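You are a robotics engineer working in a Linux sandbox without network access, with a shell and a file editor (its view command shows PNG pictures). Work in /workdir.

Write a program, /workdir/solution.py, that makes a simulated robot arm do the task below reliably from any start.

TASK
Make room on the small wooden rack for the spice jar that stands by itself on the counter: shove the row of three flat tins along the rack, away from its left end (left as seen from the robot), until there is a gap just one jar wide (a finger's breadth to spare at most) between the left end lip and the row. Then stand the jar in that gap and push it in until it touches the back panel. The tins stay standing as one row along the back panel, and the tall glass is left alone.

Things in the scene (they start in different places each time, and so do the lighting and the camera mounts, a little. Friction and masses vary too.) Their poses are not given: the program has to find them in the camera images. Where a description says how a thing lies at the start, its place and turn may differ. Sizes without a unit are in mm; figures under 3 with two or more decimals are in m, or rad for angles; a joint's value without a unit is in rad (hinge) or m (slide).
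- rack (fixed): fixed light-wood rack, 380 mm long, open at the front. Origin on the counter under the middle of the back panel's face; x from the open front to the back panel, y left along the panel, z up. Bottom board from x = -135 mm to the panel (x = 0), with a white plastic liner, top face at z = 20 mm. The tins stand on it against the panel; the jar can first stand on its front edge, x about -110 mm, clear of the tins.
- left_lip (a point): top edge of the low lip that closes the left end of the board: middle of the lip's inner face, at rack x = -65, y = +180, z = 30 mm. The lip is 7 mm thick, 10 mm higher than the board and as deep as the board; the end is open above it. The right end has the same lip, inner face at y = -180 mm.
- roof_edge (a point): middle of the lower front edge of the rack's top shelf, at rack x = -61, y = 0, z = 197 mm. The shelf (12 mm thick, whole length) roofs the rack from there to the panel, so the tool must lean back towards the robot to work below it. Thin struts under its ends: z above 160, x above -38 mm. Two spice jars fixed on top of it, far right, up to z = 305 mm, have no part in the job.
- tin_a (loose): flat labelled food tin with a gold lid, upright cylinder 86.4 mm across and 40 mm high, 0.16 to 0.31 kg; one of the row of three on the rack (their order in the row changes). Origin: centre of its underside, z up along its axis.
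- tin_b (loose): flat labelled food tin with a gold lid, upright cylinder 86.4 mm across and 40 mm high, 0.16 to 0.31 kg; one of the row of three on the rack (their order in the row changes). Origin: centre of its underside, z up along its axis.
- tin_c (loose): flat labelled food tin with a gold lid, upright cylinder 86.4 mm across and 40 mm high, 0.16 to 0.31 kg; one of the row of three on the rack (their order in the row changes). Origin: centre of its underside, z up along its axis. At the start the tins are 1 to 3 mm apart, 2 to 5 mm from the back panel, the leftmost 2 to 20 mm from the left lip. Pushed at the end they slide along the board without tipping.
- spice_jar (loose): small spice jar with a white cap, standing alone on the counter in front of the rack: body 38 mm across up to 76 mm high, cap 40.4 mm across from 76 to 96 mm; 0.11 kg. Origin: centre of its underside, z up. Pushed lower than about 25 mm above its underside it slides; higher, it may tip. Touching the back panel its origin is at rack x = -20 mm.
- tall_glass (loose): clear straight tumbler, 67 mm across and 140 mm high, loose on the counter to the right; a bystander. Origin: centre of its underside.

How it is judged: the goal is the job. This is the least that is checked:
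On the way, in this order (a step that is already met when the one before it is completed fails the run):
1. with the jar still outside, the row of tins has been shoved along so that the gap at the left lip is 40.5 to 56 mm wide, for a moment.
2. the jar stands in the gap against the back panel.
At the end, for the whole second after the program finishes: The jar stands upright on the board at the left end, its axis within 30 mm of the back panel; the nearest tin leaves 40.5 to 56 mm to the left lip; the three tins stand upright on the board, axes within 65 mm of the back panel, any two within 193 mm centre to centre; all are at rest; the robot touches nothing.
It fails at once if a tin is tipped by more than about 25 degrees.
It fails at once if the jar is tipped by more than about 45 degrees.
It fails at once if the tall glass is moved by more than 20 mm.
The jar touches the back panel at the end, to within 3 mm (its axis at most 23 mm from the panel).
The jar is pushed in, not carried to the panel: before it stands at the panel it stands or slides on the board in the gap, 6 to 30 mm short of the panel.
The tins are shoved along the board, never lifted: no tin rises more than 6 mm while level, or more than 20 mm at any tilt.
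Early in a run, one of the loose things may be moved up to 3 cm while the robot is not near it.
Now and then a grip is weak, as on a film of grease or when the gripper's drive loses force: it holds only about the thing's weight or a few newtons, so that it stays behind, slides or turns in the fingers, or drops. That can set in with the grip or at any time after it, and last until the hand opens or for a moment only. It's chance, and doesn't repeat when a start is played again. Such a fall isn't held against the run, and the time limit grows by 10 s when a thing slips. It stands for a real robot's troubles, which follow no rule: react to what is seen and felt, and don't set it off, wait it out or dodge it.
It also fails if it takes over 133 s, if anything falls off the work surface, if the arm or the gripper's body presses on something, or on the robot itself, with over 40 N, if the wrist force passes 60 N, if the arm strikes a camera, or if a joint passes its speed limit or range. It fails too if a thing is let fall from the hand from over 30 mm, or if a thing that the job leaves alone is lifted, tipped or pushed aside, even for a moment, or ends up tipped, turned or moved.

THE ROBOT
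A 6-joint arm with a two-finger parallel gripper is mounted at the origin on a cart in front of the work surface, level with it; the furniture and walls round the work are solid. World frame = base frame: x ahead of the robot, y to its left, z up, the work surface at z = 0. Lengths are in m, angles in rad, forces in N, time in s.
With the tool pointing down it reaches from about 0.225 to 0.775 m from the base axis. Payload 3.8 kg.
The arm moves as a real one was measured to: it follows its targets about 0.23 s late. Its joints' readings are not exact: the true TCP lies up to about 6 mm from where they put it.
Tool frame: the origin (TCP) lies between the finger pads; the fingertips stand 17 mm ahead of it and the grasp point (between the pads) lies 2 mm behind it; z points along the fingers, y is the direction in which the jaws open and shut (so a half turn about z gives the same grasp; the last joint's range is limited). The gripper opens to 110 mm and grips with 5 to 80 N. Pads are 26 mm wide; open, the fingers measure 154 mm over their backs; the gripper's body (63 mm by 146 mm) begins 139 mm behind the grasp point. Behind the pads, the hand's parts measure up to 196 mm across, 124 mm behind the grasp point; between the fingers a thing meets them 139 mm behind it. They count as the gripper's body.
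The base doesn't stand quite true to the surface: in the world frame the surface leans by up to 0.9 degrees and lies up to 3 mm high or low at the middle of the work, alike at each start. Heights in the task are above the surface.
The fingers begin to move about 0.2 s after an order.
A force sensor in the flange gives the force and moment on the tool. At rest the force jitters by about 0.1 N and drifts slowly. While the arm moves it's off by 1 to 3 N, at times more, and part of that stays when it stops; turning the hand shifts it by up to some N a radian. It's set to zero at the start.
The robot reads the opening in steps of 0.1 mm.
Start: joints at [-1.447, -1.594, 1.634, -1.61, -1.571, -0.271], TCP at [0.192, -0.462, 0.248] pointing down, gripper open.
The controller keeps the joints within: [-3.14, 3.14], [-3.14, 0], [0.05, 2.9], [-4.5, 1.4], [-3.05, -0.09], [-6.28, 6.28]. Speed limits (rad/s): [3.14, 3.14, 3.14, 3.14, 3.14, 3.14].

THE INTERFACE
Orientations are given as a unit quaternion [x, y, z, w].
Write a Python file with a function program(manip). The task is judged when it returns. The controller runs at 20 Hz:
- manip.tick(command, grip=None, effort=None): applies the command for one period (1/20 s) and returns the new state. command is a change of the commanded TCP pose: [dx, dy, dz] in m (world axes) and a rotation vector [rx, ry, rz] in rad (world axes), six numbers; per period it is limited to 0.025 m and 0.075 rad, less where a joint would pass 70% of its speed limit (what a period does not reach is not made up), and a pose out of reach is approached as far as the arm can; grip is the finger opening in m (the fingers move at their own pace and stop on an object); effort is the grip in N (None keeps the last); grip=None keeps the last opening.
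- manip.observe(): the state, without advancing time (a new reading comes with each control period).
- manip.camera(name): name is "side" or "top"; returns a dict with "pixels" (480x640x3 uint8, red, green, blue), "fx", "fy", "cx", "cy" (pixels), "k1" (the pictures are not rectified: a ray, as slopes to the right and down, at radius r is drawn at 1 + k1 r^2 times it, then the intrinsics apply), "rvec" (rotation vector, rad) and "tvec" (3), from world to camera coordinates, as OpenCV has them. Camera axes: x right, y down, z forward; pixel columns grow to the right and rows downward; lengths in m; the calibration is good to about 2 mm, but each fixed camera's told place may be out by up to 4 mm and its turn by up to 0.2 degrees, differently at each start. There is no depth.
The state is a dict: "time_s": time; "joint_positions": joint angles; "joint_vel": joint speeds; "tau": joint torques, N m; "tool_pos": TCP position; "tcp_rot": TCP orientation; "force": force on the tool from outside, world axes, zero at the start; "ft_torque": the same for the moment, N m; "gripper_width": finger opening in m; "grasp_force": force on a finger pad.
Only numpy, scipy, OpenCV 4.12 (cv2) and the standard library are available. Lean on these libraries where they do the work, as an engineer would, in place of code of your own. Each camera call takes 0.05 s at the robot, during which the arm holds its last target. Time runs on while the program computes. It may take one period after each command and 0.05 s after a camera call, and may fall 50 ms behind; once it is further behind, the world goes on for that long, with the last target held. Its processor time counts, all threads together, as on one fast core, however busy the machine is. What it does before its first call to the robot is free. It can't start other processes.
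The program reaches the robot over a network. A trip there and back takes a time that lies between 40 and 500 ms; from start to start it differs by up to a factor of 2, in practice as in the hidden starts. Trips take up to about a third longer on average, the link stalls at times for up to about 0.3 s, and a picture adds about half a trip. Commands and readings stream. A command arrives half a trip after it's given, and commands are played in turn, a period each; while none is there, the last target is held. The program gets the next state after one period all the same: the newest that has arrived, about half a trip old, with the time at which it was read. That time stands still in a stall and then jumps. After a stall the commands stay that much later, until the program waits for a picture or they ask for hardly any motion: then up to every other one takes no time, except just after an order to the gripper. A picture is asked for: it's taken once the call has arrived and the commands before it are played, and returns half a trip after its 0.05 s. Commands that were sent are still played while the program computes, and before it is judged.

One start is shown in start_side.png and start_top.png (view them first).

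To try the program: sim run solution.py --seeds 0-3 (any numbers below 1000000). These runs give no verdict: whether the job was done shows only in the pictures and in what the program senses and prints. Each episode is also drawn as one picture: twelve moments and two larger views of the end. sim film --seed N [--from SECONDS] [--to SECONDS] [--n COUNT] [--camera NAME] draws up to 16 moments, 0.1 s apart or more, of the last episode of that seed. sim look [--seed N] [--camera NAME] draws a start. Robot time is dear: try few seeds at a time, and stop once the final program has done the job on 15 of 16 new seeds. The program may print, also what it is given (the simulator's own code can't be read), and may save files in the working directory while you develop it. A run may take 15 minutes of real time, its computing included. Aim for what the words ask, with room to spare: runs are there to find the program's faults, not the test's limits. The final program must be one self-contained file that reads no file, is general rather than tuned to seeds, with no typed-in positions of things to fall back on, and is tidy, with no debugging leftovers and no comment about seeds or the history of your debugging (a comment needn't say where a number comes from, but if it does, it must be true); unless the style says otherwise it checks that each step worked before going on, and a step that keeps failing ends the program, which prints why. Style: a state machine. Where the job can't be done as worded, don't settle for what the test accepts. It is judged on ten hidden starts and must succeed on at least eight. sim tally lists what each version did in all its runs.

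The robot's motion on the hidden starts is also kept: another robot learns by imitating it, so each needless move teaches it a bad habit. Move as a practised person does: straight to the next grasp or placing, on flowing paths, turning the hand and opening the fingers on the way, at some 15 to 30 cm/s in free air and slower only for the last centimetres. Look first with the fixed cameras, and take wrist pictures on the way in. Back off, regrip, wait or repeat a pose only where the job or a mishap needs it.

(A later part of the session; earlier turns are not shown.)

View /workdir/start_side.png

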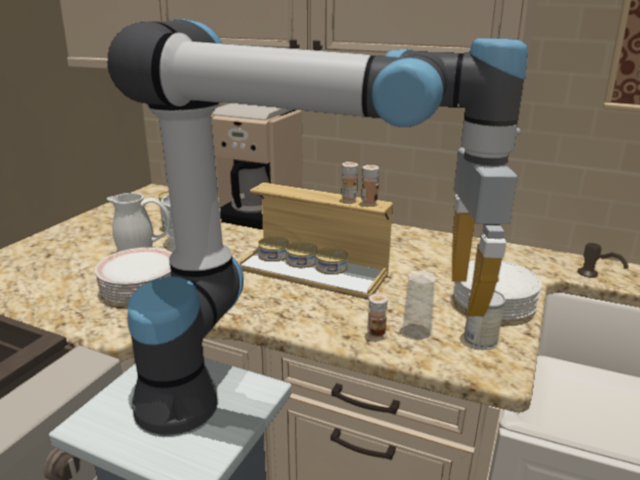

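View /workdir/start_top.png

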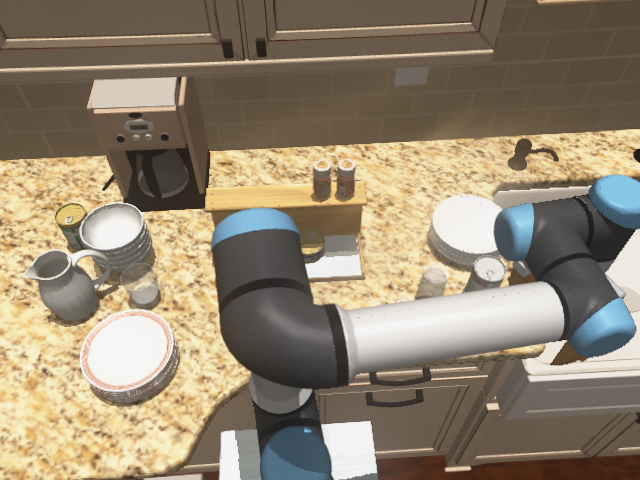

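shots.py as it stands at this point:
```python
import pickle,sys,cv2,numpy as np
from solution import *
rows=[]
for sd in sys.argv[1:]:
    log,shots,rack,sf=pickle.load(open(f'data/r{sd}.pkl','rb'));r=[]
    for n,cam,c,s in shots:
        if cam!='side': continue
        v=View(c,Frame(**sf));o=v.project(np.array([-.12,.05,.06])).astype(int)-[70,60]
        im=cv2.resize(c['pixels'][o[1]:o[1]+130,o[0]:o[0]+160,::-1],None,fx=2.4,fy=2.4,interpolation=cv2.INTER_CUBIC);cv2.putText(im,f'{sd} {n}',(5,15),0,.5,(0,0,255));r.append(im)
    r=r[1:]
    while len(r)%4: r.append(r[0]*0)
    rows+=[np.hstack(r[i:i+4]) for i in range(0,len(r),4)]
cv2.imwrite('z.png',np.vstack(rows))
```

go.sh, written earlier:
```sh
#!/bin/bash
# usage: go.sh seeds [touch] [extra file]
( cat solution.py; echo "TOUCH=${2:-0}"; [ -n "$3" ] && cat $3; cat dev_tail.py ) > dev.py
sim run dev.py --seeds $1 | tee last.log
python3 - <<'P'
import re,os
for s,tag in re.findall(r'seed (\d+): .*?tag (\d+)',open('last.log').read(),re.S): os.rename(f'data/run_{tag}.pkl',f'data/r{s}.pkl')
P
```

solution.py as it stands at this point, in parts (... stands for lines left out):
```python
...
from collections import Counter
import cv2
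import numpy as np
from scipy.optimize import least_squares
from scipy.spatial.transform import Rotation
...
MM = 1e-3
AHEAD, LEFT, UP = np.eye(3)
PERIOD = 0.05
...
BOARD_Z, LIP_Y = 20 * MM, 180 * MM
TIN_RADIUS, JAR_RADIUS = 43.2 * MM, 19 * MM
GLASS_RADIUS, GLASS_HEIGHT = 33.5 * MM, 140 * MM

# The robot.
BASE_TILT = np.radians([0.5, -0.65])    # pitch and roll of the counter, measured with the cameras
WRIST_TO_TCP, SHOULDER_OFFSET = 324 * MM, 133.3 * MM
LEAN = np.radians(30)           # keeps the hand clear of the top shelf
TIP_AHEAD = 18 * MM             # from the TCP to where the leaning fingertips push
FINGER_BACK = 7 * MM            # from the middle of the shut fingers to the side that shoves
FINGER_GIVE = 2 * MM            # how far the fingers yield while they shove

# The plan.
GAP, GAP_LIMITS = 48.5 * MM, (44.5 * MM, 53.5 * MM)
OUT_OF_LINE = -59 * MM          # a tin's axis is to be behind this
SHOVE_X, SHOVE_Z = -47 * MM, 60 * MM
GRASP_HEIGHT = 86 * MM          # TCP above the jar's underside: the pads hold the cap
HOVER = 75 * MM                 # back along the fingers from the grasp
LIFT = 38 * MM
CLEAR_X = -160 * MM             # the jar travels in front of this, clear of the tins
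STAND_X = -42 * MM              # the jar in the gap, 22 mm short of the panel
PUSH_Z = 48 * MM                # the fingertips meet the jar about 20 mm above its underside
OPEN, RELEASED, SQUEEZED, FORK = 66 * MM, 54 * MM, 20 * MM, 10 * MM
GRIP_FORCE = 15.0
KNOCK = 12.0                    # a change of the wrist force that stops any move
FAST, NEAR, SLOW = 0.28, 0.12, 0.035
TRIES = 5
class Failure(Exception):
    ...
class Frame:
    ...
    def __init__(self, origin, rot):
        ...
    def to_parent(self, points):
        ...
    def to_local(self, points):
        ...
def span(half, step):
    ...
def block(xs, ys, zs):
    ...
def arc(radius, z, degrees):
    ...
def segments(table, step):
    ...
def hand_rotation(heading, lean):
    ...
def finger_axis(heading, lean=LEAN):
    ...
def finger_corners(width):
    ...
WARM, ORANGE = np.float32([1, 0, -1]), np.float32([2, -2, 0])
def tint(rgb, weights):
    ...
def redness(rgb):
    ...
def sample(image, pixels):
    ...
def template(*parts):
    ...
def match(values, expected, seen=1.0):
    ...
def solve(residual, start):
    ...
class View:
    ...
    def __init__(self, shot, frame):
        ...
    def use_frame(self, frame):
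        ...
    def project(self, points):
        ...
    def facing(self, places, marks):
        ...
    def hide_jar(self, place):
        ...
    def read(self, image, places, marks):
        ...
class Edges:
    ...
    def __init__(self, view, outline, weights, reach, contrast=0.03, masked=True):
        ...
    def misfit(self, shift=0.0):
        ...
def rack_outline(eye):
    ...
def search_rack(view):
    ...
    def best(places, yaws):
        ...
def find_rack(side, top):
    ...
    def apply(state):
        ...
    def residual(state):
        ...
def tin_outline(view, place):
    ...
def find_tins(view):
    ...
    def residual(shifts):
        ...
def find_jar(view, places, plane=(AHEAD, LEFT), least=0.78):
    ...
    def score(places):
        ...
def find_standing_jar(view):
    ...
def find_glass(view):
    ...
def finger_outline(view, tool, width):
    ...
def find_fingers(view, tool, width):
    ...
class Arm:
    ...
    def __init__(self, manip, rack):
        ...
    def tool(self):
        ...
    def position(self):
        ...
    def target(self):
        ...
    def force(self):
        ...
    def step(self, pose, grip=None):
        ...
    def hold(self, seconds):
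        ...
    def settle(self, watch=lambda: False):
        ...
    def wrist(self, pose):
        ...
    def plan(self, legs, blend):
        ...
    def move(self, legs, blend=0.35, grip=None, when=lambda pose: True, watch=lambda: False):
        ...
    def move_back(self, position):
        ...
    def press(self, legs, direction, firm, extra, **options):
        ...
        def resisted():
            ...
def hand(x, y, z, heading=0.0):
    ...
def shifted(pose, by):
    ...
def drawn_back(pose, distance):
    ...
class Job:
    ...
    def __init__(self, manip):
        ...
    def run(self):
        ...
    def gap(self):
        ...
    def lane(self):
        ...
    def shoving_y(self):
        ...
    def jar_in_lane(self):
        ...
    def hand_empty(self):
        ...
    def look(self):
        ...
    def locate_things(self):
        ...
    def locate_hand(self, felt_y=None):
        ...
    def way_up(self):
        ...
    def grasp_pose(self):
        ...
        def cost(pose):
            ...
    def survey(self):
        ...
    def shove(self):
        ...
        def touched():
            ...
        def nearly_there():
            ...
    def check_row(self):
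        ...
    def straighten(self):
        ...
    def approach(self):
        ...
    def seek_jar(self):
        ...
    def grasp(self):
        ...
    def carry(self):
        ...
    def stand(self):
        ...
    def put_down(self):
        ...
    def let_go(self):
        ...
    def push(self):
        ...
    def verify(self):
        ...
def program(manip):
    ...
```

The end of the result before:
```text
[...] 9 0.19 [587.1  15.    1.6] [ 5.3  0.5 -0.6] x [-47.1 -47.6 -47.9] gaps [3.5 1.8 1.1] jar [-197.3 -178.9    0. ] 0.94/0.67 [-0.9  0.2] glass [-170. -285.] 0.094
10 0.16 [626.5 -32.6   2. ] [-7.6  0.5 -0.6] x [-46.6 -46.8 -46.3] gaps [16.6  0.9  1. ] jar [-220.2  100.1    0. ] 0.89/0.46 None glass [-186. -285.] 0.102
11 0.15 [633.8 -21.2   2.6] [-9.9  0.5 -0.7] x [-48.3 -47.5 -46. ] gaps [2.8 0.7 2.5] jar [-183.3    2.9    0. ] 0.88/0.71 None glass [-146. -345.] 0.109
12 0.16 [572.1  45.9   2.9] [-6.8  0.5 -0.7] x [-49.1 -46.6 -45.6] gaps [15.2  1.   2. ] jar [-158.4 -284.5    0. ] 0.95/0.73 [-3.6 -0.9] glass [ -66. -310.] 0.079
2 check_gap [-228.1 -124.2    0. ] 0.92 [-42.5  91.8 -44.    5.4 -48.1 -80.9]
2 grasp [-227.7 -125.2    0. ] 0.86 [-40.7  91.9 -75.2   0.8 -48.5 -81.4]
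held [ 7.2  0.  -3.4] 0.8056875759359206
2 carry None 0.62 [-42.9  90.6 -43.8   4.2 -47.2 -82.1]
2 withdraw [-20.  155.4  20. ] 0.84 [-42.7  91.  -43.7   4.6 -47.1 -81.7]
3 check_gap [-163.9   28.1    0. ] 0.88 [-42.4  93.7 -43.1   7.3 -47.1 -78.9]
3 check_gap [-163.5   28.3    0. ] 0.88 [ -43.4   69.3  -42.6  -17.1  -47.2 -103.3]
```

```bash
cd /workdir; sed -i 's/FINGER_GIVE = 2 \* MM/FINGER_GIVE = 4 * MM/' solution.py; ./go.sh 3-6 1; python3 shots.py 3 4 5 6
```

View /workdir/z.png

```text
seed 3: ran (29.67 s, 1.16 s of it while the program computed)
  peaks (forces smoothed over 0.04 s; joint_speed as a share of its limit): {'wrist_N': 12.56, 'joint_speed': 0.26}
  printed:
    survey    t=1.3 pos [-458.9 -416.2  236.4] off [0. 0. 0.] F [ 0.3 -0.  -0.1] w 110.5 g 0.0 tins [-48.3 123.5 -48.   36.6 -45.8 -51.6] gap 13.3 jar [-184.3   36.9    0. ] 0.88 glass None hd -1.20
    shove     t=6.6 pos [-47.1 150.   59.9] off [0. 0. 0.] F [-2.2  3.6  0.3] w 0.4 g 1.4
    check_row t=7.3 pos [-49.2 139.4  62.3] off [-2.1  4.5  2.5] F [-2.8  2.8 -1. ] w 0.4 g 1.3 tins [-42.7  88.9 -43.9   2.5 -46.7 -83.8] gap 47.9 felt 4.2
    approach  t=9.2 pos [-138.8   94.6  146.8] off [-2.1  4.5  2.5] F [-1.2  0.5 -0.1] w 66.0 g 0.0 jar [-163.9   28.2    0. ] 0.87 glass [-202. -300.    0.] hd 0.00
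    grasp     t=11.3 pos [-168.5   28.1   94.2] off [-0.6  4.8  3.6] F [-1.5  0.2 -1.7] w 66.0 g 0.0 jar [-163.8   28.2    0. ] 0.88 glass [-202. -300.    0.] hd 0.00
    carry     t=13.2 pos [-117.9  149.7  142.2] off [-2.1  4.5  2.5] F [-0.8  0.  -2.2] w 37.9 g 15.0
    stand     t=16.6 pos [-50.2 156.1 105.1] off [-2.1  4.5  2.5] F [-3.2  0.7  8.5] w 37.9 g 15.0 held [ 9.4  0.  -4.4] 0.70
    push      t=21.6 pos [-71.4 156.   71.9] off [-2.1  4.5  2.5] F [-1.4  0.3 -1. ] w 10.0 g 0.0
    Done: the jar stands at the panel, in a gap of 49 mm.
    verify    t=22.2 pos [-103.6  156.   125.4] off [-2.1  4.5  2.5] F [-1.2  0.2 -1.3] w 10.0 g 0.0 tins [-43.5  88.2 -43.1   1.9 -45.9 -84.5] gap 48.6 jar [-22.5 151.1  20. ] 0.81 glass [-202. -300.    0.] hd 0.00
    board z 38.8
    tag 50699
seed 4: ran (30.93 s, 1.18 s of it while the program computed)
  peaks (forces smoothed over 0.04 s; joint_speed as a share of its limit): {'wrist_N': 8.2, 'joint_speed': 0.27}
  printed:
    survey    t=1.6 pos [-431.4 -404.3  239.5] off [0. 0. 0.] F [-0.2  0.   0.1] w 110.5 g 0.0 tins [-47.4 124.1 -46.   35.5 -46.  -51.6] gap 12.7 jar [-242.2 -123.9    0. ] 0.93 glass None hd -1.02
    shove     t=6.8 pos [-47.  158.9  60. ] off [0. 0. 0.] F [ 1.8  1.7 -0.1] w 0.4 g 0.9
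    check_row t=7.8 pos [-54.8 140.2  61.3] off [-7.7  5.6  1.4] F [ 1.5  2.1 -0.6] w 0.4 g 1.0 tins [-43.5  88.9 -43.6   2.5 -48.  -83.7] gap 47.9 felt 4.5
    approach  t=10.3 pos [-201.7  -27.2  149. ] off [-7.7  5.6  1.4] F [ 1.9 -0.3  0.4] w 66.0 g 0.0 jar [-223.2 -129.7    0. ] 0.92 glass [-186. -225.    0.] hd -0.10
    grasp     t=12.6 pos [-233.2 -129.   104.4] off [-2.2  5.2  0.7] F [ 2.  -0.   0.7] w 66.0 g 0.0 jar [-223.1 -129.6    0. ] 0.92 glass [-186. -225.    0.] hd -0.10
    carry     t=15.3 pos [-139.3  142.6  140.4] off [-7.7  5.6  1.4] F [ 2.1 -1.4 -1. ] w 37.5 g 15.0
    stand     t=18.0 pos [-41.7 156.  105.5] off [-7.7  5.6  1.4] F [ 1.6 -0.3  2.1] w 37.6 g 15.0 held None 0.29
    push      t=22.5 pos [-63.8 156.   55.9] off [-7.7  5.6  1.4] F [ 2.2 -0.  -1.3] w 10.0 g 0.0
    Done: the jar stands at the panel, in a gap of 50 mm.
    verify    t=23.4 pos [-106.8  156.1  125.8] off [-7.7  5.6  1.4] F [ 2. -1.  0.] w 10.0 g 0.0 tins [-43.2  86.7 -43.5   0.4 -46.3 -86. ] gap 50.1 jar [-22.7 152.   20. ] 0.84 glass [-186. -225.    0.] hd 0.00
    board z 40.2
    tag 54941
seed 5: ran (33.76 s, 1.12 s of it while the program computed)
  peaks (forces smoothed over 0.04 s; joint_speed as a share of its limit): {'wrist_N': 17.21, 'joint_speed': 0.34}
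  printed:
    survey    t=1.8 pos [-377.  -504.5  236.5] off [0. 0. 0.] F [-0.  -0.3  0.3] w 110.5 g 0.0 tins [-49.6 122.7 -49.3  36.3 -47.3 -50.9] gap 14.1 jar [-193.5   13.     0. ] 0.88 glass None hd -1.09
    shove     t=7.2 pos [-47.  160.8  60. ] off [0. 0. 0.] F [-3.4 -0.8 -1. ] w 0.4 g 0.8
    check_row t=8.3 pos [-53.1 140.1  63.3] off [-6.   4.7  3.3] F [-4.1  0.5 -1.2] w 0.4 g 1.0 tins [-44.8  89.  -45.4   2.6 -49.8 -83.6] gap 47.8 felt 3.8
    approach  t=10.3 pos [-120.9  125.4  141.2] off [-6.   4.7  3.3] F [-2.4 -0.7 -0.8] w 65.7 g 0.0 jar [-219.2   22.6    0. ] 0.91 glass [-210. -320.    0.] hd 0.00
    grasp     t=12.8 pos [-233.3   22.3  113.2] off [-1.5  4.5  3.4] F [-2.9 -1.7 -1.5] w 66.0 g 0.0 jar [-218.7   22.5    0. ] 0.91 glass [-210. -320.    0.] hd 0.00
    carry     t=14.7 pos [-166.   123.4  135.7] off [-6.   4.7  3.3] F [-3.6 -2.5 -2.9] w 37.9 g 15.0
    stand     t=19.4 pos [-49.7 156.1 106.1] off [-6.   4.7  3.3] F [-4.  -2.3  4.9] w 37.9 g 15.0 held [ 8.4  0.  -6.3] 0.76
    push      t=25.1 pos [-54.6 156.1  50. ] off [-6.   4.7  3.3] F [-1.7 -2.  -2.8] w 10.0 g 0.0
    Done: the jar stands at the panel, in a gap of 48 mm.
    verify    t=26.1 pos [-103.9  156.1  125.8] off [-6.   4.7  3.3] F [-2.9 -2.2 -2.3] w 10.0 g 0.0 tins [-43.2  88.6 -45.7   1.3 -48.5 -85.1] gap 48.2 jar [-22.6 148.8  20. ] 0.80 glass [-210. -320.    0.] hd 0.00
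    board z 40.2
    tag 57227
seed 6: ran (33.68 s, 1.28 s of it while the program computed)
  peaks (forces smoothed over 0.04 s; joint_speed as a share of its limit): {'wrist_N': 15.89, 'joint_speed': 0.29}
  printed:
    survey    t=1.8 pos [-423.2 -383.1  235.6] off [0. 0. 0.] F [ 0.1 -0.1  0.3] w 110.5 g 0.0 tins [-46.5 128.7 -46.2  40.1 -45.8 -47.7] gap 8.1 jar [-215.  124.    0.] 0.93 glass None hd -1.12
    shove     t=7.2 pos [-47.1 154.2  59.9] off [0. 0. 0.] F [-4.   1.1 -0.2] w 0.4 g 1.1
    check_row t=8.1 pos [-48.7 138.3  65.6] off [-1.6  6.7  5.7] F [-4.   1.7 -0.8] w 0.4 g 1.0 tins [-43.   87.8 -43.7   1.5 -47.2 -84.8] gap 49.0 felt 6.5
    approach  t=9.7 pos [-100.2  140.4  133.6] off [-1.6  6.7  5.7] F [-2.5 -0.1 -1.4] w 61.9 g 0.0 jar [-191.9  123.1    0. ] 0.91 glass [-234. -195.    0.] hd 0.00
    grasp     t=12.2 pos [-206.5  122.9  113. ] off [-0.1  4.9  5.7] F [-3.  -0.7 -0.3] w 66.0 g 0.0 jar [-191.6  123.3    0. ] 0.92 glass [-234. -195.    0.] hd 0.00
    carry     t=13.8 pos [-157.   138.2  134.4] off [-1.6  6.7  5.7] F [-3.2 -0.4 -0.9] w 38.0 g 15.0
    stand     t=17.9 pos [-46.9 155.5 105.8] off [-1.6  6.7  5.7] F [-4.  -0.4  2.2] w 38.0 g 15.0 held [ 5.3 -0.  -3.7] 0.81
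    push      t=19.7 pos [-54.7 155.5 108.3] off [-1.6  6.7  5.7] F [-2.  -0.6 -1.2] w 10.0 g 0.1
    verify    t=20.7 pos [-103.3  155.5  184.9] off [-1.6  6.7  5.7] F [-2.5 -1.1 -1.4] w 10.0 g 0.0 tins [-42.7  86.3 -43.7  -0.  -47.4 -86.3] gap 50.5 jar [-25.1 152.7  20. ] 0.87 glass [-234. -195.    0.] hd 0.00
    push      t=25.4 pos [-59.2 154.7  51.3] off [-1.6  6.7  5.7] F [-2.2 -0.6 -2.1] w 10.0 g 0.0
    Done: the jar stands at the panel, in a gap of 51 mm.
    verify    t=26.3 pos [-106.8  154.8  125.7] off [-1.6  6.7  5.7] F [-2.6 -0.8 -1.4] w 10.0 g 0.0 tins [-42.8  86.3 -43.4  -0.1 -47.3 -86.4] gap 50.5 jar [-20.  152.5  20. ] 0.84 glass [-234. -195.    0.] hd 0.00
    board z 40.8
    tag 39133
seed 3 drawn, picture: /workdir/pics/film_20_3.png
seed 4 drawn, picture: /workdir/pics/film_20_4.png
seed 5 drawn, picture: /workdir/pics/film_20_5.png
seed 6 drawn, picture: /workdir/pics/film_20_6.png
4 run
```

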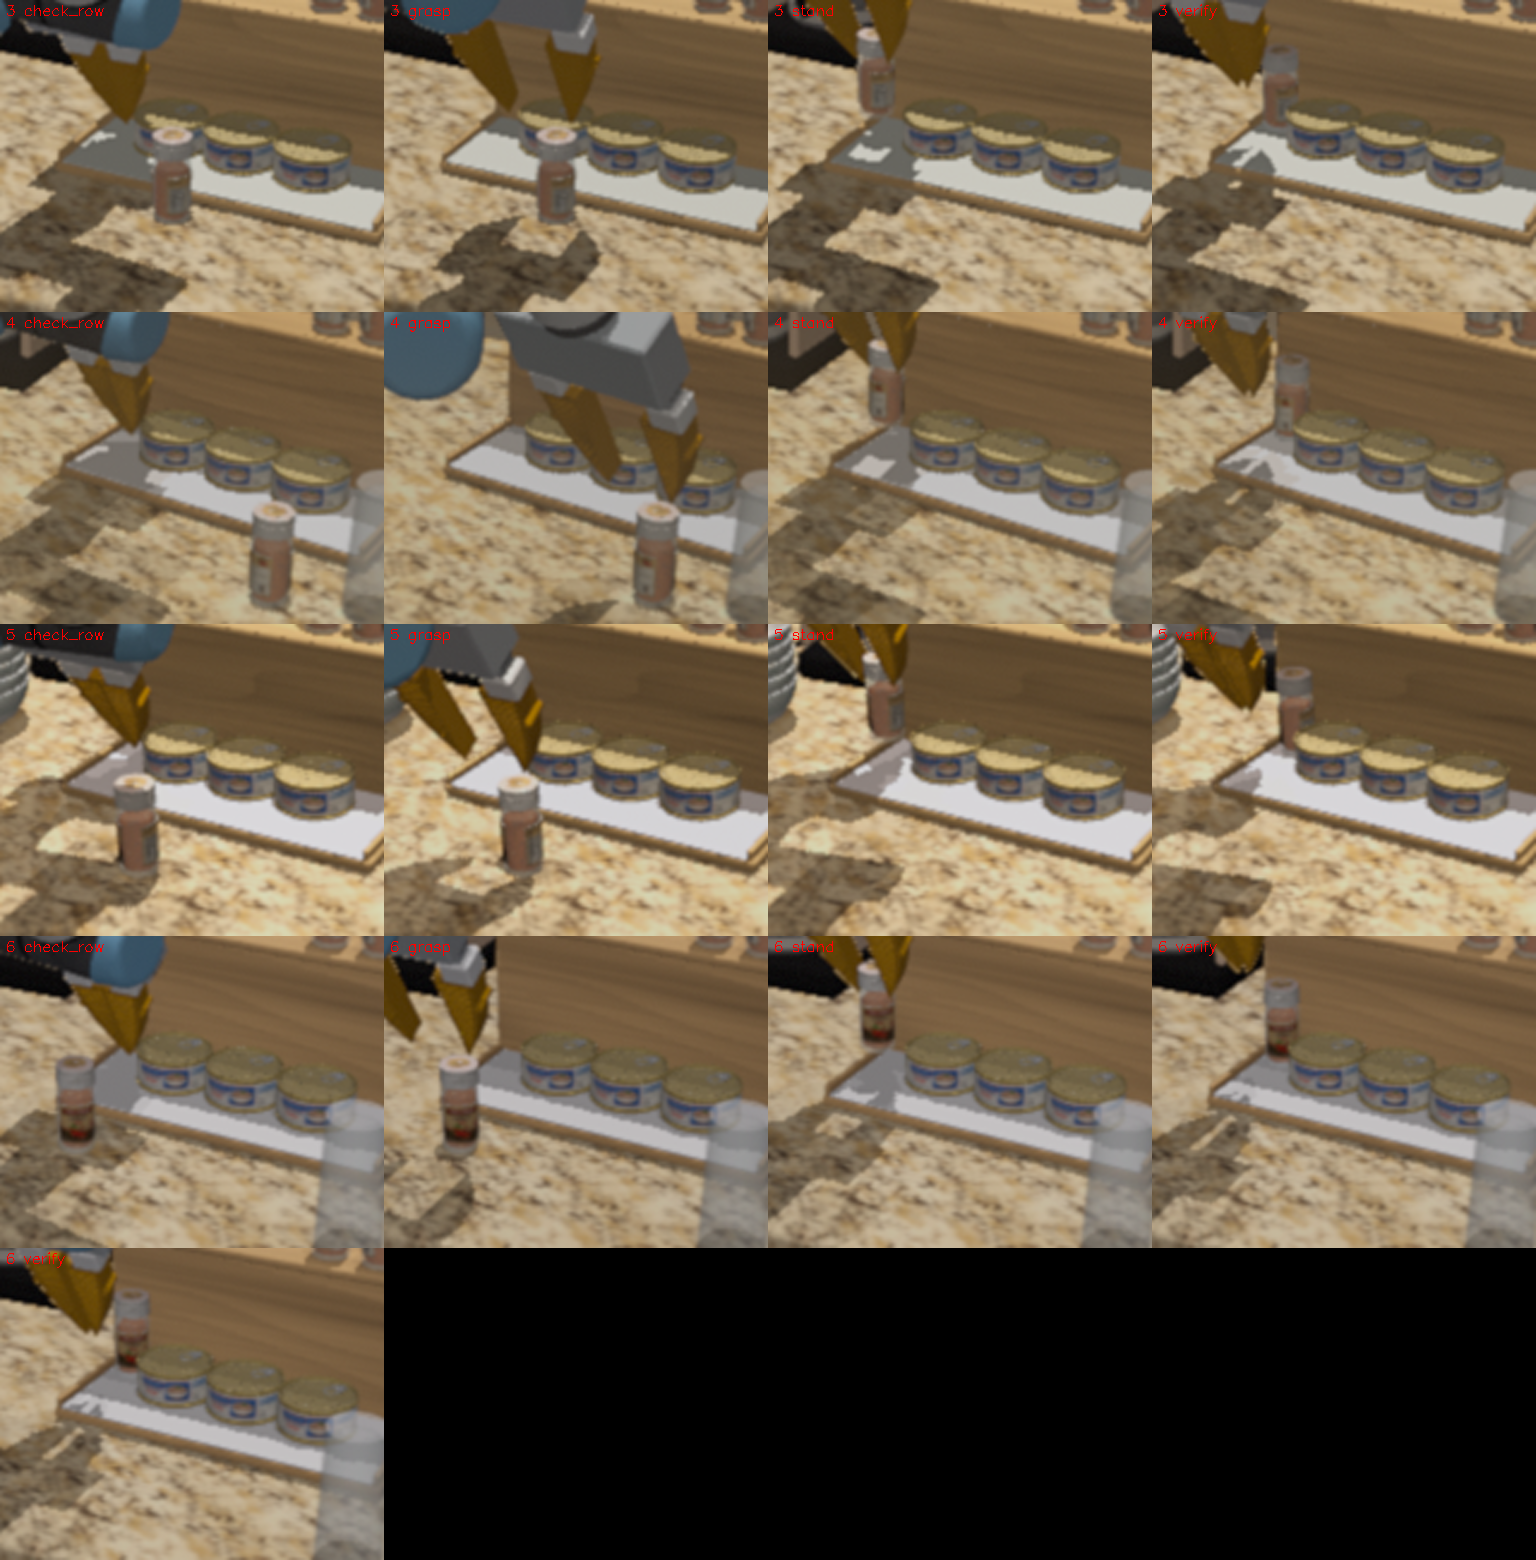

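```bash
cd /workdir; cat > t12.py <<'E'
import pickle,sys,cv2,numpy as np
from solution import *
np.set_printoptions(precision=1,suppress=True,linewidth=200)
r=[[],[],[]]
for sd in sys.argv[1:]:
    log,shots,rack,sf=pickle.load(open(f'data/r{sd}.pkl','rb'));rack=Frame(**rack)
    for n,cam,c,s in shots[-3 if sd=='6' else -2:][:2]:
        v=View(c,Frame(**sf));off=log[-1][2];p=rack.to_local(s['tool_pos'])+off
        j=p-[0,0,.086] if n=='stand' else np.array([-.02,.156,.02])
        if n=='stand': print(find_fingers(v,Frame(p,rack.rot.T@Rotation.from_quat(s['tcp_rot']).as_matrix()),s['gripper_width'])[1]*1e3,s['joint_vel'].round(3).tolist())
        o=v.project(j+[0,0,.06]).astype(int)-[22,30];k=9
        cr=v.rgb[o[1]:o[1]+60,o[0]:o[0]+44]
        for i,im in ([(0,cr[...,::-1]*1.4),(1,np.dstack([redness(cr)*1500+80,tint(cr,WARM)*500+30,tint(cr,WARM)*500+30]))] if n=='stand' else [(2,cr[...,::-1]*1.4)]):
            im=cv2.resize(np.clip(im,0,255).astype(np.uint8),None,fx=k,fy=k,interpolation=cv2.INTER_CUBIC)
            A=np.arange(0,360,12)
            for q in v.project(j+np.vstack([arc(20.2,96,A),arc(20.2,76,A),arc(19,0,A)])): cv2.circle(im,tuple(((q-o+.5)*k-.5).round().astype(int)),1,(0,0,255),-1)
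            r[i].append(im)
cv2.imwrite('z.png',np.vstack([np.hstack(x) for x in r]))
E
python3 t12.py 3 4 5 6
cat > tr.py <<'E'
import pickle,sys,numpy as np
from solution import *
np.set_printoptions(precision=1,suppress=True,linewidth=200)
log,shots,rack,sf=pickle.load(open(f'data/r{sys.argv[1]}.pkl','rb'));rack=Frame(**rack)
for i,(n,t,off,g,s) in enumerate(log):
    if n in sys.argv[3:] and i%int(sys.argv[2])==0: print(n,'%.2f'%s['time_s'],(t[:3]+off)*1e3,(rack.to_local(s['tool_pos'])+off)*1e3,s['force']@rack.rot,'%.1f %.2f'%(s['gripper_width']*1e3,s['grasp_force']))
E
python3 tr.py 5 3 stand push
```

View /workdir/z.png

```text
[ 1.  -1.2] [0.001, 0.011, -0.01, -0.001, 0.0, 0.001]
[-0.7 -0.9] [0.001, 0.001, -0.006, 0.001, -0.002, -0.0]
[ 0.5 -3.2] [-0.001, 0.003, -0.002, 0.0, -0.0, 0.0]
[ 1.3 -1. ] [-0.002, -0.001, -0.0, -0.002, 0.0, 0.0]
stand 14.84 [-66.9 156.1 144. ] [-143.7  140.2  139.5] [-3.3 -2.2 -2.8] 37.9 14.99
stand 15.92 [-66.9 156.1 144. ] [-67.2 156.1 143.8] [-3.8 -2.3 -3.1] 37.9 14.99
stand 16.07 [-65.  156.1 141. ] [-67.1 156.1 143.8] [-3.8 -2.1 -2.9] 37.9 14.99
stand 16.22 [-58.4 156.1 130.8] [-67.1 156.1 143.8] [-3.5 -2.1 -3.2] 37.9 14.99
stand 16.35 [-51.9 156.1 120.2] [-67.1 156.1 143.8] [-3.7 -2.3 -3. ] 37.9 14.99
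stand 16.48 [-50.1 156.1 113.6] [-67.1 156.1 143.8] [-3.4 -2.2 -2.9] 37.9 14.99
stand 16.61 [-50.1 156.1 111.1] [-66.5 156.1 143.1] [-3.5 -2.2 -2.8] 37.9 14.99
stand 16.78 [-50.1 156.1 111.1] [-62.5 156.1 137. ] [-4.  -2.5 -2. ] 37.9 14.99
stand 16.92 [-50.1 156.1 111.1] [-57.3 156.1 128.9] [-2.8 -2.5 -2.8] 37.9 14.99
stand 17.09 [-50.1 156.1 111.1] [-52.4 156.1 118.8] [-2.9 -2.  -2.3] 37.9 14.99
stand 17.25 [-50.1 156.1 111.1] [-50.8 156.1 113.6] [-2.6 -1.7 -2.6] 37.9 14.99
stand 17.40 [-50.1 156.1 111.1] [-50.4 156.1 111.6] [-3.5 -1.9 -2.7] 37.9 14.99
stand 17.53 [-50.1 156.1 110.2] [-50.3 156.1 111.1] [-3.1 -2.  -3.4] 37.9 14.99
stand 17.66 [-50.1 156.1 108.1] [-50.3 156.1 110.9] [-3.3 -2.1 -3.1] 37.9 14.99
stand 17.81 [-50.1 156.1 108.1] [-50.3 156.1 110.9] [-3.4 -2.  -3.4] 37.9 14.99
stand 18.01 [-50.1 156.1 108.1] [-50.3 156.1 110.8] [-3.2 -2.1 -3.1] 37.9 14.99
stand 18.14 [-50.1 156.1 108.1] [-50.2 156.1 110.7] [-3.1 -2.  -2.7] 37.9 14.99
stand 18.31 [-50.1 156.1 108.1] [-50.3 156.1 109. ] [-3.4 -1.6 -2.7] 37.9 14.99
stand 18.47 [-50.1 156.1 108.1] [-50.3 156.1 108.2] [-3.  -1.6 -2.9] 37.9 14.99
stand 18.58 [-50.1 156.1 105.1] [-50.3 156.1 108. ] [-3.1 -2.1 -2.7] 37.9 14.99
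stand 18.71 [-50.1 156.1 105.1] [-50.2 156.1 107.9] [-3.1 -1.9 -2.6] 37.9 14.99
stand 18.91 [-50.1 156.1 105.1] [-50.2 156.1 107.8] [-3.3 -1.9 -2.5] 37.9 14.99
stand 19.05 [-50.1 156.1 105.1] [-50.2 156.1 107.8] [-3.2 -2.  -2.8] 37.9 14.99
stand 19.22 [-50.1 156.1 105.1] [-50.2 156.1 106.6] [-3.1 -1.6 -2.5] 37.9 14.99
stand 19.37 [-50.1 156.1 105.1] [-49.8 156.1 106.2] [-3.8 -2.1  4.2] 37.9 15.00
push 19.52 [-50.5 156.1 105.1] [-49.6 156.1 106.1] [-3.9 -2.1  5.2] 37.9 15.00
push 19.63 [-61.8 156.1 105.1] [-49.6 156.1 106.1] [-3.9 -2.5  5.8] 37.9 15.00
push 19.73 [-83.  156.1 104.2] [-49.6 156.1 106.1] [-4.3 -2.4  6.2] 37.9 15.00
push 19.95 [-92.7 156.1  91.4] [-49.5 156.1 106.1] [-3.9 -2.7  6. ] 37.9 15.00
push 20.12 [-93.  156.1  69.2] [-49.9 156.1 105.6] [-3.1 -2.1 -1.3] 46.1 0.00
push 20.25 [-91.1 156.1  51.3] [-51.9 156.1 105. ] [-2.1 -2.1 -1.2] 53.6 0.00
push 20.39 [-84.  156.1  48. ] [-61.2 156.1 105. ] [-1.5 -2.3 -1.2] 54.0 0.00
push 20.56 [-78.  156.1  48. ] [-78.6 156.2 102.6] [-2.9 -2.2  0.2] 54.0 0.00
push 20.70 [-72.8 156.1  48. ] [-87.7 156.3  91.7] [-2.9 -3.4 -1.4] 34.1 0.00
push 20.87 [-67.5 156.1  48. ] [-91.1 156.2  71.2] [-2.7 -1.9 -1. ] 10.8 0.00
push 21.00 [-62.3 156.1  48. ] [-90.  156.2  57.6] [-3.1 -2.5 -1.8] 10.0 0.00
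push 21.17 [-57.  156.1  48. ] [-84.5 156.1  50.4] [-2.5 -2.7 -1.2] 10.0 0.00
push 21.28 [-53.4 156.1  48. ] [-80.1 156.1  48.9] [-3.3 -2.2 -0.8] 10.0 0.30
push 21.41 [-53.  156.1  48. ] [-75.6 156.1  48.3] [-3.2 -1.6 -0.9] 10.0 0.05
push 21.57 [-53.  156.1  48. ] [-69.7 156.1  48.1] [-3.9 -1.9 -1.2] 10.0 0.09
push 21.73 [-53.  156.1  48. ] [-64.4 156.1  48. ] [-3.6 -2.4 -1.9] 10.0 0.12
push 21.88 [-53.  156.1  48. ] [-59.  156.1  48. ] [-3.3 -1.6 -1.6] 10.0 0.12
push 22.02 [-53.  156.1  48. ] [-55.3 156.1  48. ] [-3.3 -2.5 -1.4] 10.0 0.11
push 22.10 [-53.  156.1  48. ] [-54.3 156.1  48. ] [-3.  -2.2 -1.6] 10.0 0.11
push 22.31 [-53.  156.1  48. ] [-53.2 156.1  48. ] [-3.2 -1.8 -1.8] 10.0 0.11
push 22.51 [-50.  156.1  48. ] [-53.1 156.1  48. ] [-3.5 -2.3 -1.6] 10.0 0.12
push 22.67 [-50.  156.1  48. ] [-53.  156.1  48. ] [-3.6 -1.6 -1.7] 10.0 0.11
push 22.77 [-50.  156.1  48. ] [-53.  156.1  48. ] [-3.5 -2.  -1.7] 10.0 0.11
push 22.92 [-50.  156.1  48. ] [-53.  156.1  48. ] [-3.6 -1.7 -1.5] 10.0 0.12
push 23.06 [-50.  156.1  48. ] [-52.1 156.1  48. ] [-3.2 -1.9 -2.1] 10.0 0.11
push 23.27 [-50.  156.1  48. ] [-50.5 156.1  47.9] [-5.  -2.2 -1.3] 10.0 0.69
push 23.41 [-47.6 156.1  48. ] [-50.3 156.1  47.9] [-5.6 -2.2 -1.2] 10.0 1.03
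push 23.57 [-47.  156.1  48. ] [-50.2 156.1  47.9] [-5.8 -2.2 -0.6] 10.0 1.15
push 23.72 [-47.  156.1  48. ] [-50.2 156.1  47.9] [-5.9 -2.5 -1. ] 10.0 1.18
push 23.87 [-47.  156.1  48. ] [-50.2 156.1  47.9] [-6.  -2.6 -0.9] 10.0 1.18
push 24.00 [-47.  156.1  48. ] [-49.8 156.2  47.8] [-7.4 -2.5 -0.9] 10.0 1.80
push 24.12 [-47.1 156.1  48. ] [-48.8 156.2  47.5] [-13.3  -3.1   1.2] 10.0 4.75
push 24.27 [-50.6 156.1  48. ] [-48.3 156.3  47.3] [-17.9  -3.3   3.4] 10.0 7.00
push 24.44 [-60.1 156.1  53. ] [-48.1 156.3  47.2] [-19.6  -3.1   3.6] 10.0 7.85
push 24.61 [-74.  156.1  74. ] [-48.1 156.3  47.2] [-19.9  -3.    3.9] 10.0 8.06
push 24.74 [-89.  156.1 100. ] [-48.1 156.3  47.2] [-19.5  -3.1   3.8] 10.0 7.95
push 24.88 [-101.1  156.1  121. ] [-49.  156.3  47.4] [-10.8  -2.5   0. ] 10.0 4.12
push 25.07 [-104.   156.1  125.9] [-54.6 156.1  50. ] [-1.7 -2.  -2.8] 10.0 0.00
```

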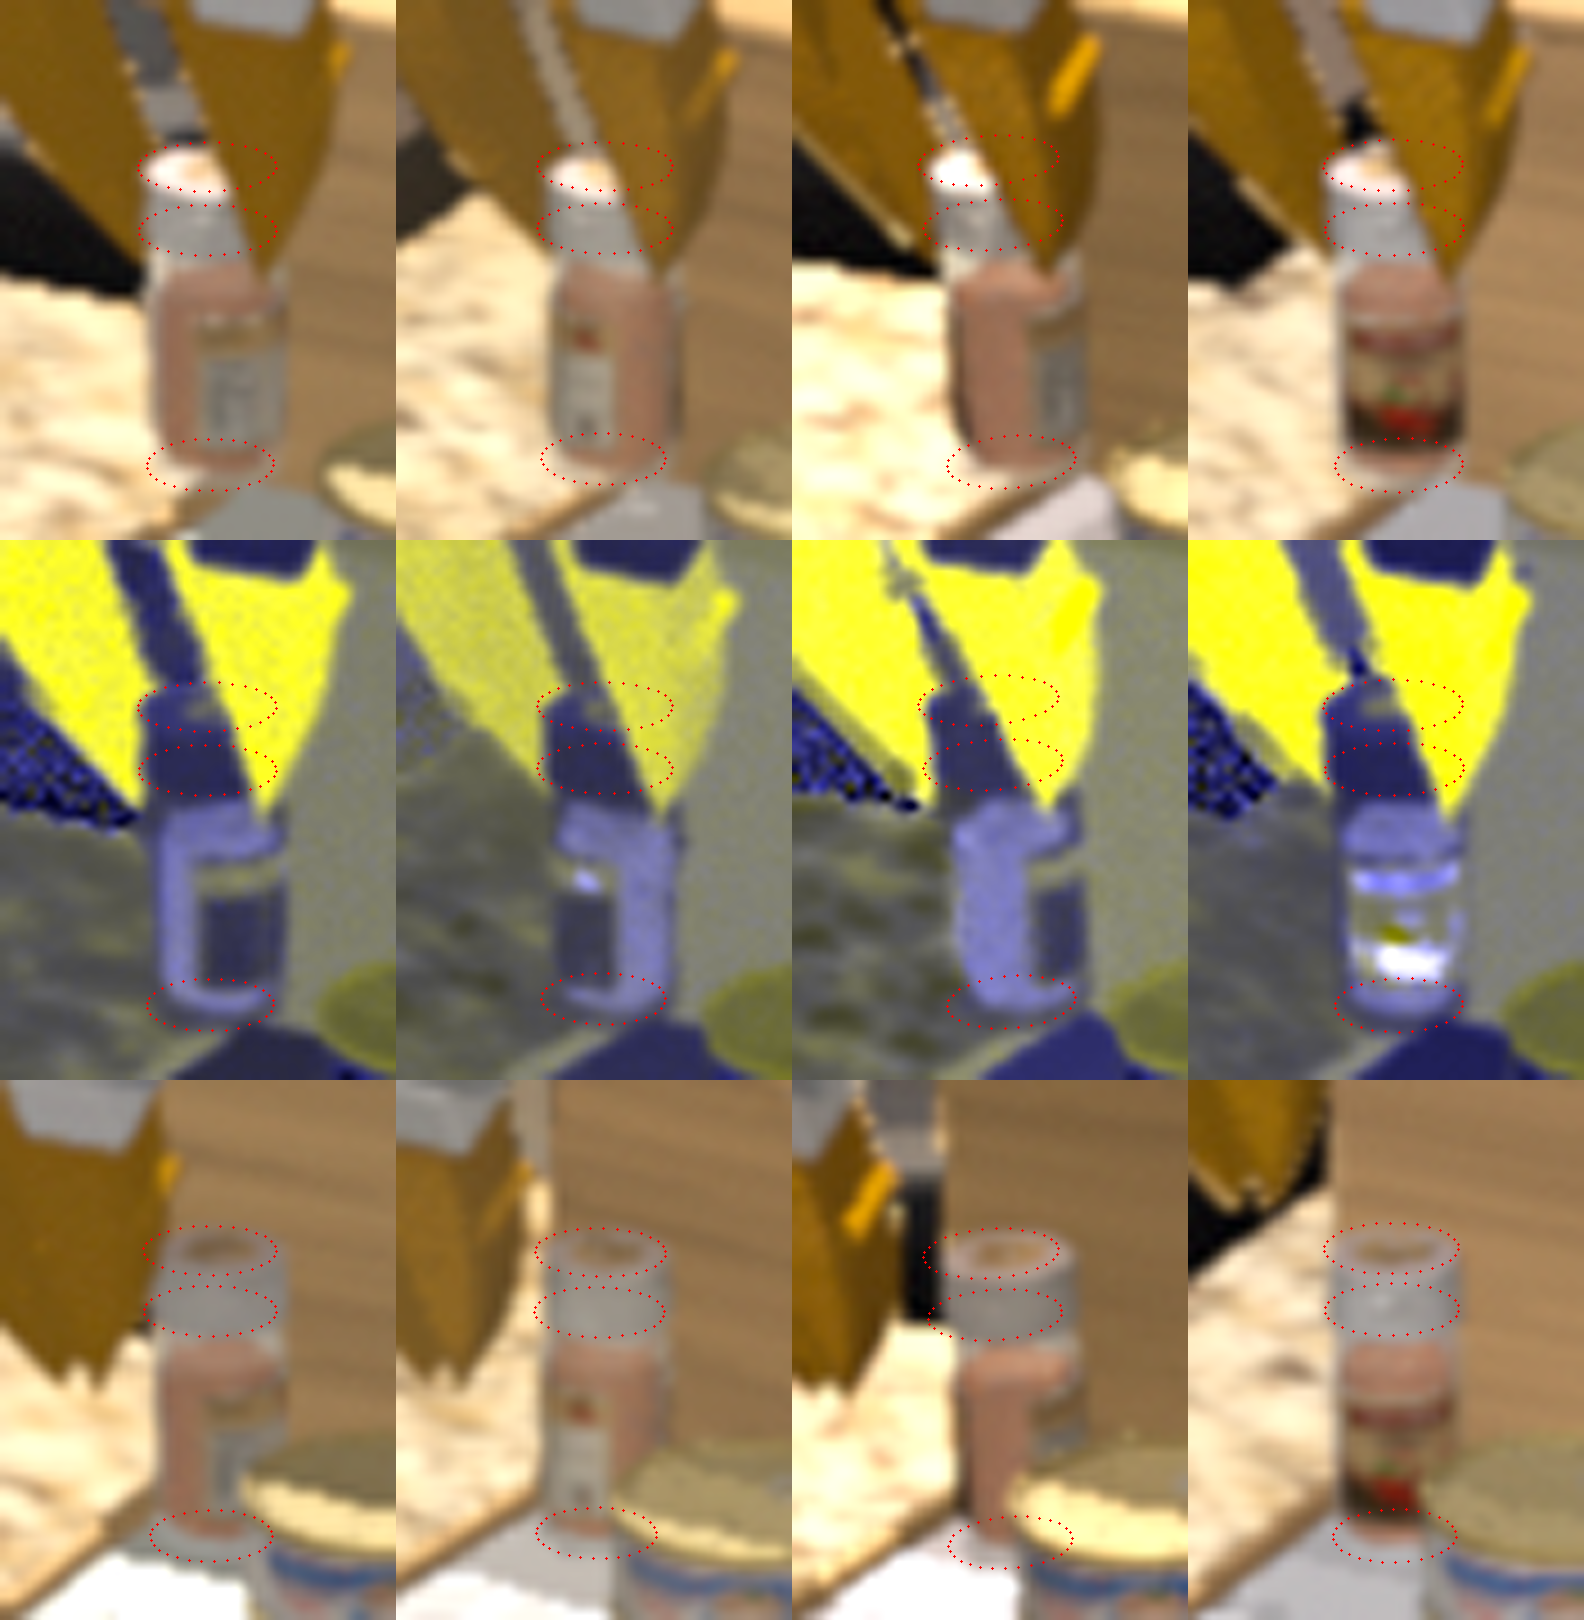

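```bash
cd /workdir; cat > t13.py <<'E'
import pickle,sys,cv2,numpy as np
from solution import *
np.set_printoptions(precision=1,suppress=True,linewidth=200)
for sd in sys.argv[1:]:
    log,shots,rack,sf=pickle.load(open(f'data/r{sd}.pkl','rb'));rack=Frame(**rack);sf=Frame(**sf)
    P=lambda s:rack.to_local(s['tool_pos'])
    panel=[P(s) for n,t,o,g,s in log if n=='push' and s['grasp_force']>1.0 and P(s)[2]<.06][0]
    board=[P(s) for n,t,o,g,s in log if n=='touch' and s['grasp_force']>.1][0]
    n,cam,c,s=[x for x in shots if x[0]=='check_row'][-1];v=View(c,sf);j=find_standing_jar(v);v.hide_jar(j);tins=find_tins(v)
    A,b=find_fingers(v,Frame(P(s),rack.rot.T@Rotation.from_quat(s['tcp_rot']).as_matrix()),s['gripper_width'])
    felt=tins[0,1]+TIN_RADIUS-P(s)[1]
    v2=View(shots[-1][2],sf);j=find_standing_jar(v2);ray=j+[0,0,.07]-v2.eye;jy=j[1]+(-.02-j[0])*ray[1]/ray[0]
    true=np.array([-.056-panel[0],jy-panel[1],.0415-board[2]])
    print(sd,'true',true*1e3,'vision',b@A*1e3,'resid',(true-b@A)@A.T@A*1e3,'FB %.1f'%((true[1]-felt)*1e3),'side shift',(sf.origin-rack.origin)*1e3,end=' ')
    for FB,sp,sg in ((4,5,1.2),):
        e=np.linalg.lstsq(np.vstack([np.eye(3)/sp,A,LEFT/sg]),np.r_[0,0,0,b,(felt+FB*MM)/sg],rcond=None)[0];print('err',(e-true)*1e3,end=' ')
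    w=tint(v.rgb,WARM);print('wood %.2f'%np.median(sample(w,v.project(block([0],span(150,10),[100,130]))[None])),'finger %.2f'%sample(w,v.project(P(s)+[-.015,0,.025])[None,None])[0,0])
E
python3 t13.py 3 4 5 6; python3 tr.py 3 3 shove | tail -22
```

```text
3 true [-9.5  0.8  5.1] vision [-1.5  5.2  2.3] resid [-0.2 -0.5 -1. ] FB 3.6 side shift [-3.1 -2.6 -1.1] err [ 3.2  1.2 -0.6] wood 0.19 finger 0.44
4 true [-11.5   3.2   2.8] vision [-5.3  8.3 -0. ] resid [ 0.2 -0.9 -0.6] FB 5.7 side shift [ 0.1 -1.8 -1.4] err [-0.7 -0.6  1. ] wood 0.20 finger 0.35
5 true [-11.7  -0.7   4.7] vision [-4.   7.1  2.2] resid [ 0.3 -1.9 -2. ] FB 2.5 side shift [-4.  -2.2  3.7] err [1.8 2.4 0.8] wood 0.21 finger 0.49
6 true [-5.6  4.4  6.4] vision [-1.1  7.5  5.8] resid [-0.3 -0.8 -1.5] FB 4.9 side shift [-2.1 -2.1  0.8] err [ 0.  -0.2  1.5] wood 0.20 finger 0.51
shove 3.44 [-199.6   28.4  177.5] [-269.6  -95.3  193.7] [-2.2 -0.3 -0.3] 0.4 0.00
shove 3.58 [-178.6   64.4  172.7] [-249.7  -61.4  189.2] [-2.1 -0.1 -0.8] 0.4 0.00
shove 3.73 [-157.6  100.5  167.9] [-229.9  -27.6  184.7] [-0.4  0.7  0. ] 0.4 0.00
shove 3.88 [-136.5  136.5  163.1] [-207.7   10.3  179.7] [-1.3  0.3 -0.3] 0.4 0.00
shove 4.03 [-116.   169.9  156.8] [-186.8   46.3  175. ] [-1.1 -1.3 -0.5] 0.4 0.00
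shove 4.19 [-97.5 190.4 142.9] [-164.6   84.4  170.1] [-0.8  0.2 -1.3] 0.4 0.00
shove 4.33 [-81.7 195.6 120. ] [-145.9  116.5  165.9] [-1.1 -1.  -1.8] 0.4 0.00
shove 4.47 [-67.6 195.7  95.7] [-126.5  148.9  160.5] [-1.   0.6  0.3] 0.4 0.00
shove 4.62 [-56.4 195.6  76.3] [-107.4  175.2  149.8] [-1.4  0.9 -0.6] 0.4 0.00
shove 4.77 [-49.5 194.1  64.4] [-90.4 188.9 131.6] [-2.5  0.7 -0.6] 0.4 0.00
shove 4.92 [-47.2 190.3  60.3] [-74.7 193.9 108. ] [-0.8 -0.  -1.9] 0.4 0.00
shove 5.08 [-47.  185.1  60. ] [-62.4 195.   87.3] [ 0.3 -0.9 -0.9] 0.4 0.00
shove 5.23 [-47.  179.9  60. ] [-53.5 194.3  71.5] [-1.3 -0.3 -1.1] 0.4 0.00
shove 5.38 [-47.  174.6  60. ] [-49.3 191.5  63.8] [-0.8 -0.2 -0.8] 0.4 0.00
shove 5.48 [-47.  169.4  60. ] [-48.  188.7  61.6] [-1.3 -0.1 -0.6] 0.4 0.00
shove 5.67 [-47.  164.1  60. ] [-47.2 182.7  60.3] [-1.4  0.3 -0.4] 0.4 0.00
shove 5.83 [-47.  158.9  60. ] [-47.  177.3  60.1] [-0.7  0.5 -0.9] 0.4 0.00
shove 5.98 [-47.  153.6  60. ] [-47.  171.8  60. ] [-1.5  1.7 -0.4] 0.4 0.46
shove 6.13 [-47.  148.4  60. ] [-47.1 166.8  60. ] [-1.7  2.7 -0.7] 0.4 0.89
shove 6.27 [-47.  143.1  60. ] [-47.  162.2  60. ] [-1.7  3.  -0.7] 0.4 0.98
shove 6.41 [-47.  137.9  60. ] [-47.  157.2  60. ] [-1.2  3.2 -0.8] 0.4 1.01
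shove 6.55 [-47.  134.8  60. ] [-47.1 152.3  59.9] [-3.   3.4 -0.5] 0.4 1.43
```

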